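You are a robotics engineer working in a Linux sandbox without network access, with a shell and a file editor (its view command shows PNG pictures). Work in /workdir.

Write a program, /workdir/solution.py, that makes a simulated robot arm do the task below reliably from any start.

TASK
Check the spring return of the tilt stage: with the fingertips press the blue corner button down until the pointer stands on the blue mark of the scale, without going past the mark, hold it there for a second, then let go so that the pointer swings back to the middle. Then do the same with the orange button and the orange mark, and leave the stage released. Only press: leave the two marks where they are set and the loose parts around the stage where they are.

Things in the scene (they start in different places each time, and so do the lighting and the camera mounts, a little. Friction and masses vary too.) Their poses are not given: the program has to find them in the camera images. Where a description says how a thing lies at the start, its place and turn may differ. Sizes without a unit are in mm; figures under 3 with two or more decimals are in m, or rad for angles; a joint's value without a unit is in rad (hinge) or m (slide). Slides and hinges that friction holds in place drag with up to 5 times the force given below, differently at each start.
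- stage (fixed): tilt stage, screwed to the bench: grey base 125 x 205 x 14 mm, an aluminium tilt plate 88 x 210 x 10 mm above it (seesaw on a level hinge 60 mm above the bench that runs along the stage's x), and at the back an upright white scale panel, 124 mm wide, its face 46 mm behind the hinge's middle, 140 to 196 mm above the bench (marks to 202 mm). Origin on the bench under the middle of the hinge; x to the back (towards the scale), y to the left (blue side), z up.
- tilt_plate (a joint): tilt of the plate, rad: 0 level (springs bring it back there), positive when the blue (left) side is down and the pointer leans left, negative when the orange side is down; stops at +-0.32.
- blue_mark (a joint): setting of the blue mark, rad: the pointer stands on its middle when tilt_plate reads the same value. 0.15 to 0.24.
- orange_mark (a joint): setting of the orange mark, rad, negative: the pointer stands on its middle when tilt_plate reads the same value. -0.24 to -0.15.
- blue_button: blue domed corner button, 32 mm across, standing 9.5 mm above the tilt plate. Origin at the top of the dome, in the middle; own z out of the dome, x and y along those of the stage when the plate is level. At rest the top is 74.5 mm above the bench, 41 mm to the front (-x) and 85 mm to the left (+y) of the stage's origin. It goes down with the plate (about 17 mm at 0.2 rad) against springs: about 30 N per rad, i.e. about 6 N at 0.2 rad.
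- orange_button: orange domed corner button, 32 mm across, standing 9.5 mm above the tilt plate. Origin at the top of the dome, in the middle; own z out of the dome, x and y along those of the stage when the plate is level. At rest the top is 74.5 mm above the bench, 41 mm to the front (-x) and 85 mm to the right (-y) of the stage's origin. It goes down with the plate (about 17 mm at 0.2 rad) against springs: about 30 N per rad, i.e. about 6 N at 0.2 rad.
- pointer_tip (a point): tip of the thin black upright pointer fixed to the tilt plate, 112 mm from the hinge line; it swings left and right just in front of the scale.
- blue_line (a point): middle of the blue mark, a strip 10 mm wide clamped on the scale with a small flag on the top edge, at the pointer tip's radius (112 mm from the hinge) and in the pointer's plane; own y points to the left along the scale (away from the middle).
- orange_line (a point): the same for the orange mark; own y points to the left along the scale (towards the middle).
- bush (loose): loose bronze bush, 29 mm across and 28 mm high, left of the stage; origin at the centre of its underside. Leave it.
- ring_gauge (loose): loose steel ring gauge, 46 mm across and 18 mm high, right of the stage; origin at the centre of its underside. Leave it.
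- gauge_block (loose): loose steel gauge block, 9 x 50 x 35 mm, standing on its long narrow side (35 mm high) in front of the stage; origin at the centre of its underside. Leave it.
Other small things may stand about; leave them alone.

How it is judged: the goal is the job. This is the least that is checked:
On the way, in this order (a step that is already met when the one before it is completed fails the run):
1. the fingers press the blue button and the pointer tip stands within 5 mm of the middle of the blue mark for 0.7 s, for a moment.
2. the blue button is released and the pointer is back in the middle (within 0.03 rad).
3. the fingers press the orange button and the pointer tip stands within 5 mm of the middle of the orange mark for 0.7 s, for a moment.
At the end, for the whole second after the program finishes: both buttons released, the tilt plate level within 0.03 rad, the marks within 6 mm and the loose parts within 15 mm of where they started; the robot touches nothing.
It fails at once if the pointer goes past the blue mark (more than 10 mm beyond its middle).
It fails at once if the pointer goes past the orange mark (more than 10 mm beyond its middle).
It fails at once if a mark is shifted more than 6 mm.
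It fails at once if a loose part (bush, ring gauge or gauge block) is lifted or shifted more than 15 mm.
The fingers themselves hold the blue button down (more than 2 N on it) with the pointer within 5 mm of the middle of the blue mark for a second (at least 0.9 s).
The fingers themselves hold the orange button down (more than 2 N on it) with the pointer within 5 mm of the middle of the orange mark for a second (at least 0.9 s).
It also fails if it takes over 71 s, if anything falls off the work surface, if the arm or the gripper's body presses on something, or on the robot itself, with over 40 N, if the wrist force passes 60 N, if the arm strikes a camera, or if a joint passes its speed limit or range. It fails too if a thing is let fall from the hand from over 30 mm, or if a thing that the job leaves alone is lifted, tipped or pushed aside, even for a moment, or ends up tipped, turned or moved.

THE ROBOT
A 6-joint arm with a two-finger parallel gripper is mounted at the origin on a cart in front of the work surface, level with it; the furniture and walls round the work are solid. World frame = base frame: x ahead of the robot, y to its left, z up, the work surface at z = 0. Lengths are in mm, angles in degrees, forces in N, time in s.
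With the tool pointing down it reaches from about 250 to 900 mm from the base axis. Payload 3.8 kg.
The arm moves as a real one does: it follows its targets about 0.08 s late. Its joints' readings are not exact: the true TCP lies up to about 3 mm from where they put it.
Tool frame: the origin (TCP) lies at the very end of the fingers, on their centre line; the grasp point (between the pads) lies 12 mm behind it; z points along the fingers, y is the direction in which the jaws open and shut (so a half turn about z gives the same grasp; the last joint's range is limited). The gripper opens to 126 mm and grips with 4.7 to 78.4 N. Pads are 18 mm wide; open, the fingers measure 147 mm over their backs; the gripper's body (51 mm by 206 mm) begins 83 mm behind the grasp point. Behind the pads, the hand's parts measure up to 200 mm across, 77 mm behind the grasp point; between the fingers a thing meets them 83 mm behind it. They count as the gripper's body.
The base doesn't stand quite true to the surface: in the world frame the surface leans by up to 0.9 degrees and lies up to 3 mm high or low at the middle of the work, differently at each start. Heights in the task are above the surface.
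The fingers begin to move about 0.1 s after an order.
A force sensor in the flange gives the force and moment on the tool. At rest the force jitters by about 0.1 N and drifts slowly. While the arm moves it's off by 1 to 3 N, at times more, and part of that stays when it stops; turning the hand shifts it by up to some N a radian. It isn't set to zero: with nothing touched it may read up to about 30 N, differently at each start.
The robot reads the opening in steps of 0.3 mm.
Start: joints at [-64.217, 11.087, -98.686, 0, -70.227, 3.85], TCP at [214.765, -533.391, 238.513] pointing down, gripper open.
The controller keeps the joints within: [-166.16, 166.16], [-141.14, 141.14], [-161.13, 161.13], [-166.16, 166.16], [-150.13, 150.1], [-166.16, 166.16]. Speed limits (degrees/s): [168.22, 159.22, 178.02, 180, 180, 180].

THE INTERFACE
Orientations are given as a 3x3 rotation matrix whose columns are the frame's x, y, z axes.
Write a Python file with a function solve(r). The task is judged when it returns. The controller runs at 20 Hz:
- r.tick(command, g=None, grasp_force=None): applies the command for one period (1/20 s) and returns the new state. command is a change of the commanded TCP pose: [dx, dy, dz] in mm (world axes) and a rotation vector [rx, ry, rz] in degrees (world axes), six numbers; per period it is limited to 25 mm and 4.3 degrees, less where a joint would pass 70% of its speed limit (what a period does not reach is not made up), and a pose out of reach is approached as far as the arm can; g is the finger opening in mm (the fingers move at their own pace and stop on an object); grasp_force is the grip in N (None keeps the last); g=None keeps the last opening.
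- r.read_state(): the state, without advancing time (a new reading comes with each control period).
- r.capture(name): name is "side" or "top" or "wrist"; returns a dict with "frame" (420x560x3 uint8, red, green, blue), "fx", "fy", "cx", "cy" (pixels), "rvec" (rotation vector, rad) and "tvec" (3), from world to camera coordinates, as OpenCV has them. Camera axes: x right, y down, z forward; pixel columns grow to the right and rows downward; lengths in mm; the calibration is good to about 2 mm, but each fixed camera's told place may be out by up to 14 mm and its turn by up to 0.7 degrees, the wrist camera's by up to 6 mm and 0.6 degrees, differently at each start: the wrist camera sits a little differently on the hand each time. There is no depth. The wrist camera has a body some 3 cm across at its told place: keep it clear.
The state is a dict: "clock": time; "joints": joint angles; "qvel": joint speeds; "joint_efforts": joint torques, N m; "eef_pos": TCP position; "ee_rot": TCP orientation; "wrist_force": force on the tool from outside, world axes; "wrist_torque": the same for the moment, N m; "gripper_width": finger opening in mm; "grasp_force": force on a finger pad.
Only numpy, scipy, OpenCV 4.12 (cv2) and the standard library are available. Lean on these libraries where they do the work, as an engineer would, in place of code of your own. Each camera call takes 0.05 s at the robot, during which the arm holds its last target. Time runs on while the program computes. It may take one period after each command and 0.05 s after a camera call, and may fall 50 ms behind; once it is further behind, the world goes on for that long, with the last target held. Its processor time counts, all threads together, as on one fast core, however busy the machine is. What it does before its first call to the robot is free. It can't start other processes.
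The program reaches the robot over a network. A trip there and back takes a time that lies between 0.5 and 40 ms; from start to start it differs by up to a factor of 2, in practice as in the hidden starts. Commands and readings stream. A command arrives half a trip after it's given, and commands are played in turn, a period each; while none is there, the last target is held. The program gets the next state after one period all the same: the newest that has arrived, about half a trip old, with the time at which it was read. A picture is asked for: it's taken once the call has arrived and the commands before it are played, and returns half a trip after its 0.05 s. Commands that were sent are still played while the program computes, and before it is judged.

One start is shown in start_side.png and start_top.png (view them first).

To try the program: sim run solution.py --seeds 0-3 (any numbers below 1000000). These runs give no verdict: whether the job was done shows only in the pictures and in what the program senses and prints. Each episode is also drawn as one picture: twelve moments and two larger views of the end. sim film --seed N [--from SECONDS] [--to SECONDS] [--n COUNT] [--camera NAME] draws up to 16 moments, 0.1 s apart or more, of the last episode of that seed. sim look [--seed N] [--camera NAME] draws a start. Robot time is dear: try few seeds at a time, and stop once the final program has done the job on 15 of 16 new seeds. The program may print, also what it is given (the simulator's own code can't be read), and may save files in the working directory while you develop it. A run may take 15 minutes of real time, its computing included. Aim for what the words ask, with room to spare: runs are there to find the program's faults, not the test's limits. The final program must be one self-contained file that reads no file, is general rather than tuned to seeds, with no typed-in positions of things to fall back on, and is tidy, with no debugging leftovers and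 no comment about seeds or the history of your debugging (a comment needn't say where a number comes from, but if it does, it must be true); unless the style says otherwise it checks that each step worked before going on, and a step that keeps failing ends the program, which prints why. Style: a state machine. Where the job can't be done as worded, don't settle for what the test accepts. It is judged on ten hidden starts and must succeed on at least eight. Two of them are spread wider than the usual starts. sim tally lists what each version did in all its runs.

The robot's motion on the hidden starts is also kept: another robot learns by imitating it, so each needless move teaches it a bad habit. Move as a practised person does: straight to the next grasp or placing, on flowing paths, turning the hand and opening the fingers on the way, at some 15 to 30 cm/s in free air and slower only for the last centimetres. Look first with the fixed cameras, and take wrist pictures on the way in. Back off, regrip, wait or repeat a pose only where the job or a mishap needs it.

View /workdir/start_side.png

View /workdir/start_top.png

```bash
cd /workdir; ls -la; sim --help; sim run --help; sim look --help; nproc; python3 -c "import matplotlib"
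```

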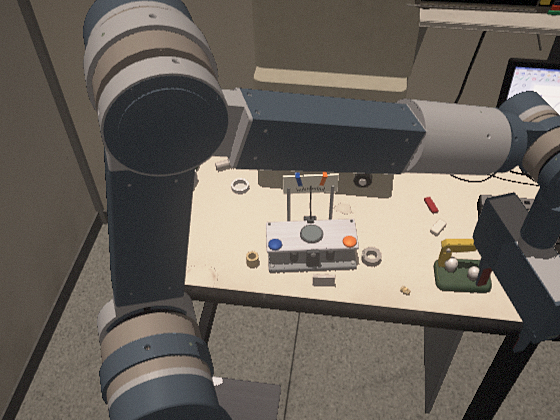

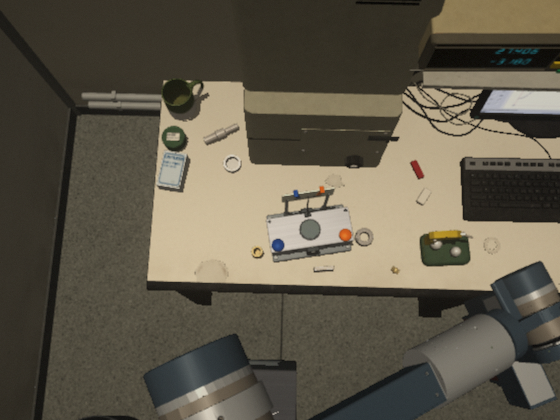

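```text
total 736
drwxr-xr-x  3 agent agent   4096 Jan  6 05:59 .
drwxr-xr-x 23 root  root    4096 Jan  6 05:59 ..
drwxr-xr-x  2 agent agent   4096 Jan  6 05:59 pics
-rw-r--r--  1 agent agent 417950 Jan  1  1970 start_side.png
-rw-r--r--  1 agent agent 315672 Jan  1  1970 start_top.png
usage: sim [-h] {run,look,film,tally} ...

positional arguments:
  {run,look,film,tally}

options:
  -h, --help            show this help message and exit
usage: sim run [-h] [--seeds SEEDS] [--film] program

positional arguments:
  program

options:
  -h, --help     show this help message and exit
  --seeds SEEDS
  --film
usage: sim look [-h] [--seed SEED] [--camera CAMERA]

options:
  -h, --help       show this help message and exit
  --seed SEED
  --camera CAMERA
4
Traceback (most recent call last):
  File "<string>", line 1, in <module>
    import matplotlib
ModuleNotFoundError: No module named 'matplotlib'
```

```bash
cd /workdir; for s in 0 1 2 3 4 5; do for c in top side; do sim look --seed $s --camera $c; done; done; sim look --seed 0 --camera wrist; ls pics; sim tally
```

```text
picture: /workdir/pics/look_1.png
picture: /workdir/pics/look_2.png
picture: /workdir/pics/look_3.png
picture: /workdir/pics/look_4.png
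picture: /workdir/pics/look_5.png
picture: /workdir/pics/look_6.png
picture: /workdir/pics/look_7.png
picture: /workdir/pics/look_8.png
picture: /workdir/pics/look_9.png
picture: /workdir/pics/look_10.png
picture: /workdir/pics/look_11.png
picture: /workdir/pics/look_12.png
picture: /workdir/pics/look_13.png
look_1.png
look_10.png
look_11.png
look_12.png
look_13.png
look_2.png
look_3.png
look_4.png
look_5.png
look_6.png
look_7.png
look_8.png
look_9.png
no runs yet
```

```bash
cd /workdir; python3 -c "
import cv2,numpy as np
I=[cv2.imread(f'pics/look_{i}.png') for i in range(1,14)]
print([i.shape for i in I])
cv2.imwrite('a.png',np.vstack([np.hstack(I[0:6:2]),np.hstack(I[6:12:2])]))
cv2.imwrite('b.png',np.vstack([np.hstack(I[1:6:2]),np.hstack(I[7:12:2])]))
"
```

View /workdir/a.png

View /workdir/b.png

View /workdir/pics/look_13.png

```text
[(420, 560, 3), (420, 560, 3), (420, 560, 3), (420, 560, 3), (420, 560, 3), (420, 560, 3), (420, 560, 3), (420, 560, 3), (420, 560, 3), (420, 560, 3), (420, 560, 3), (420, 560, 3), (420, 560, 3)]
```

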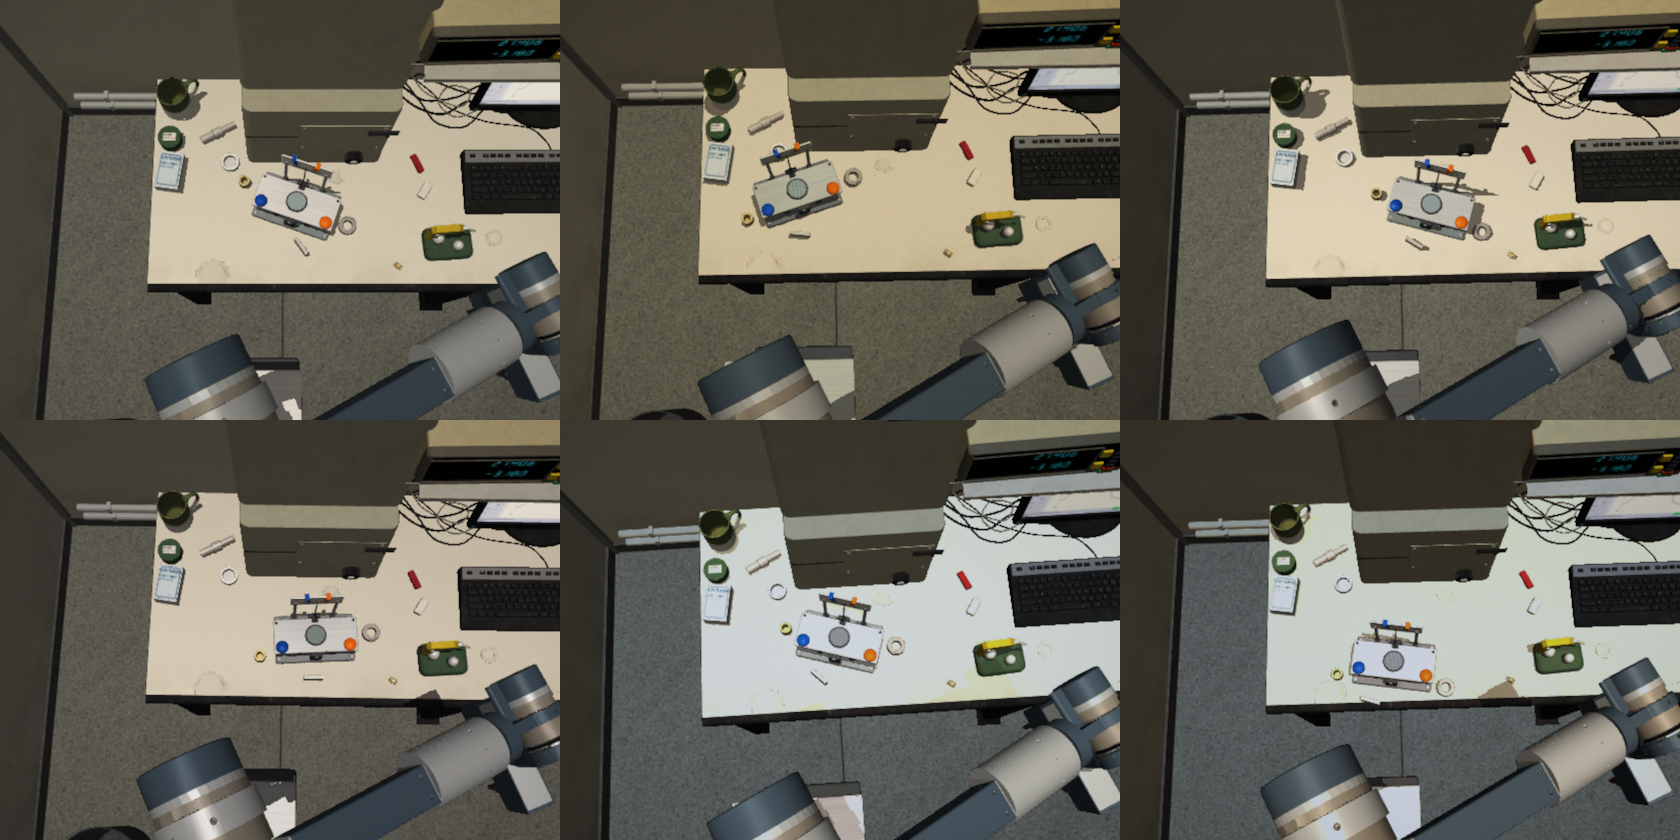

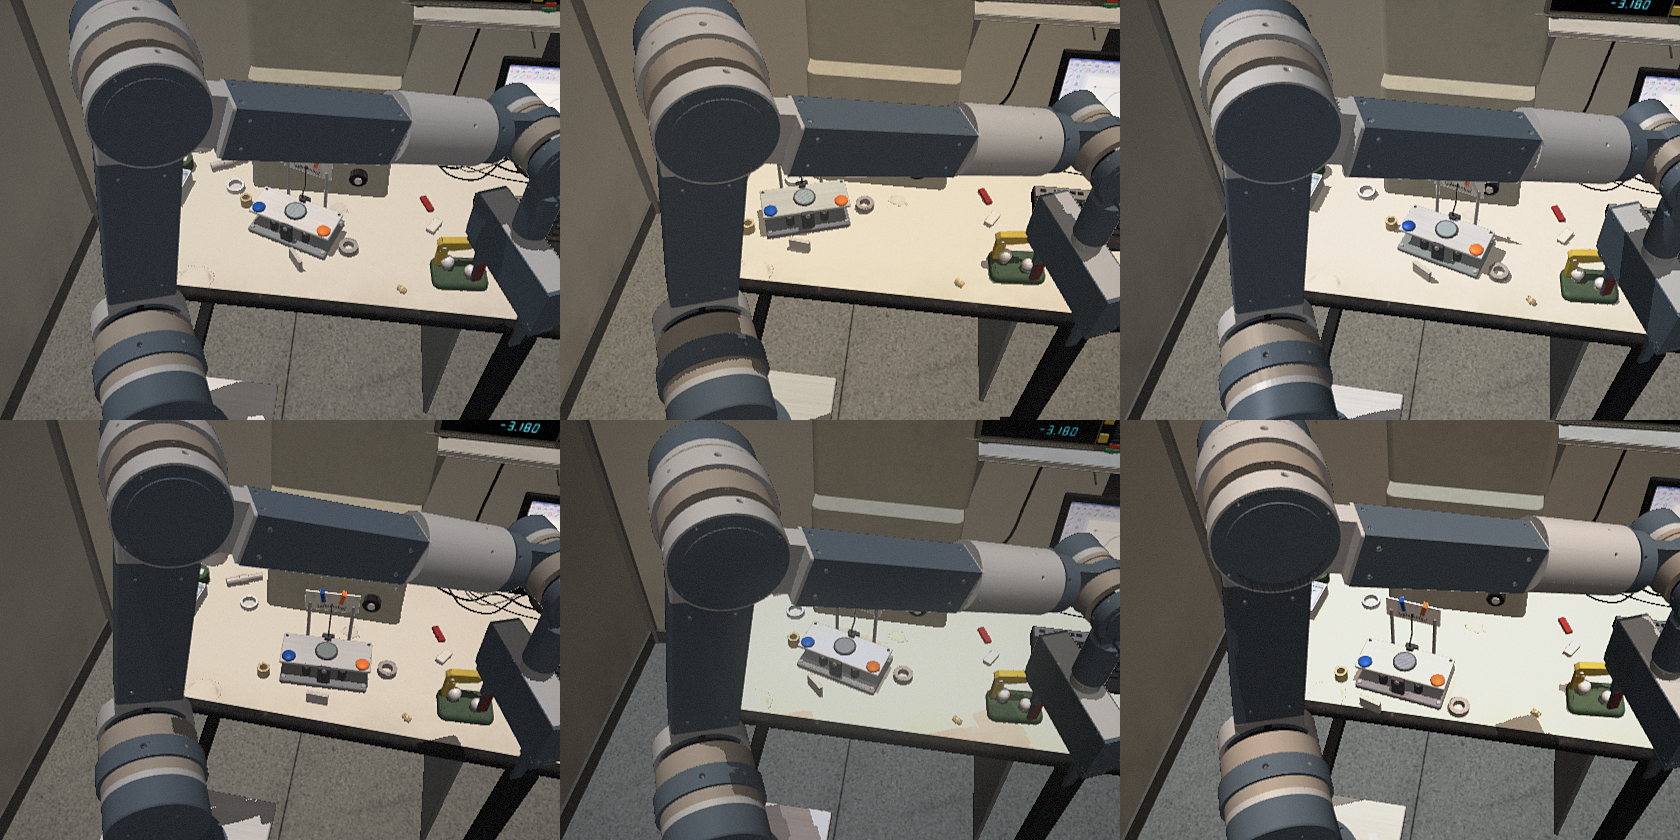

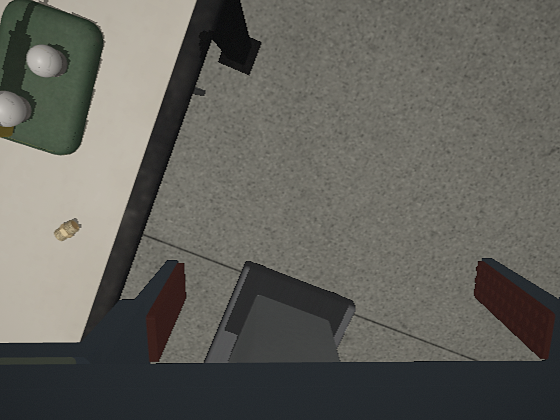

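```bash
cd /workdir; mkdir -p d; cat > probe.py <<'E'
import numpy as np, cv2, pickle
np.set_printoptions(precision=3,suppress=True)
def solve(r):
    s=r.read_state(); print(s)
    for n in ("top","side","wrist"):
        c=r.capture(n); R=cv2.Rodrigues(np.array(c['rvec'],float))[0]; p=-R.T@np.array(c['tvec']).ravel()
        print(n,{k:v for k,v in c.items() if k!='frame'},p,'\n',R.T)
        if n=='wrist':
            E=np.array(s['ee_rot']); print(E.T@(p-s['eef_pos']),'\n',E.T@R.T)
        print(r.read_state()['clock'])
E
sim run probe.py --seeds 0
```

```text
seed 0: ran (1.49 s)
  peaks (forces smoothed over 0.04 s; joint_speed as a share of its limit): {'wrist_N': 0.05, 'joint_speed': 0.0}
  printed:
    {'clock': 0.0, 'joints': array([-64.217,  11.127, -98.735,   0.004, -70.228,   3.85 ]), 'qvel': array([ 0.087, -0.035,  0.432, -0.097, -0.189, -0.011]), 'joint_efforts': array([ -0.163, -50.428,  34.282,  -0.895,   0.025,   0.002]), 'eef_pos': array([ 214.573, -532.935,  237.697]), 'ee_rot': array([[ 0.374, -0.928, -0.001],
           [-0.928, -0.374,  0.001],
           [-0.002,  0.   , -1.   ]]), 'wrist_force': array([ 2.577,  4.297, -7.155]), 'wrist_torque': array([ 0.139, -0.02 ,  0.039]), 'grasp_force': 0.0, 'gripper_width': 125.98900000000002}
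    top {'fx': 576.5225250886442, 'fy': 576.5225250886442, 'cx': 277.0313521244899, 'cy': 220.07916103061635, 'rvec': array([ 2.093, -2.115,  0.221]), 'tvec': array([ -96.356,  522.573, 1389.882])} [ 211.327 -109.885 1468.811] 
     [[-0.01  -0.977  0.215]
     [-1.     0.011  0.006]
     [-0.008 -0.214 -0.977]]
    0.0583
    side {'fx': 592.9436737074235, 'fy': 592.9436737074235, 'cx': 284.3542015469145, 'cy': 216.08431826882963, 'rvec': array([ 1.886, -1.672,  0.597]), 'tvec': array([-185.019,  423.661, 1108.274])} [-377.317 -266.744 1108.364] 
     [[ 0.13  -0.75   0.649]
     [-0.991 -0.081  0.106]
     [-0.027 -0.657 -0.754]]
    0.1167
    wrist {'fx': 433.7715919858268, 'fy': 433.7715919858268, 'cx': 273.1141017961849, 'cy': 210.4402489813699, 'rvec': array([-0.586,  3.017,  0.37 ]), 'tvec': array([ 22.85 , 527.569, 561.729])} [ 263.411 -591.965  417.831] 
     [[-0.927 -0.363 -0.09 ]
     [-0.374  0.9    0.224]
     [-0.     0.241 -0.97 ]]
    [  72.719  -23.25  -180.248] 
     [[ 0.001 -0.971 -0.24 ]
     [ 1.     0.001 -0.   ]
     [ 0.    -0.24   0.971]]
    0.1833
1 run
```

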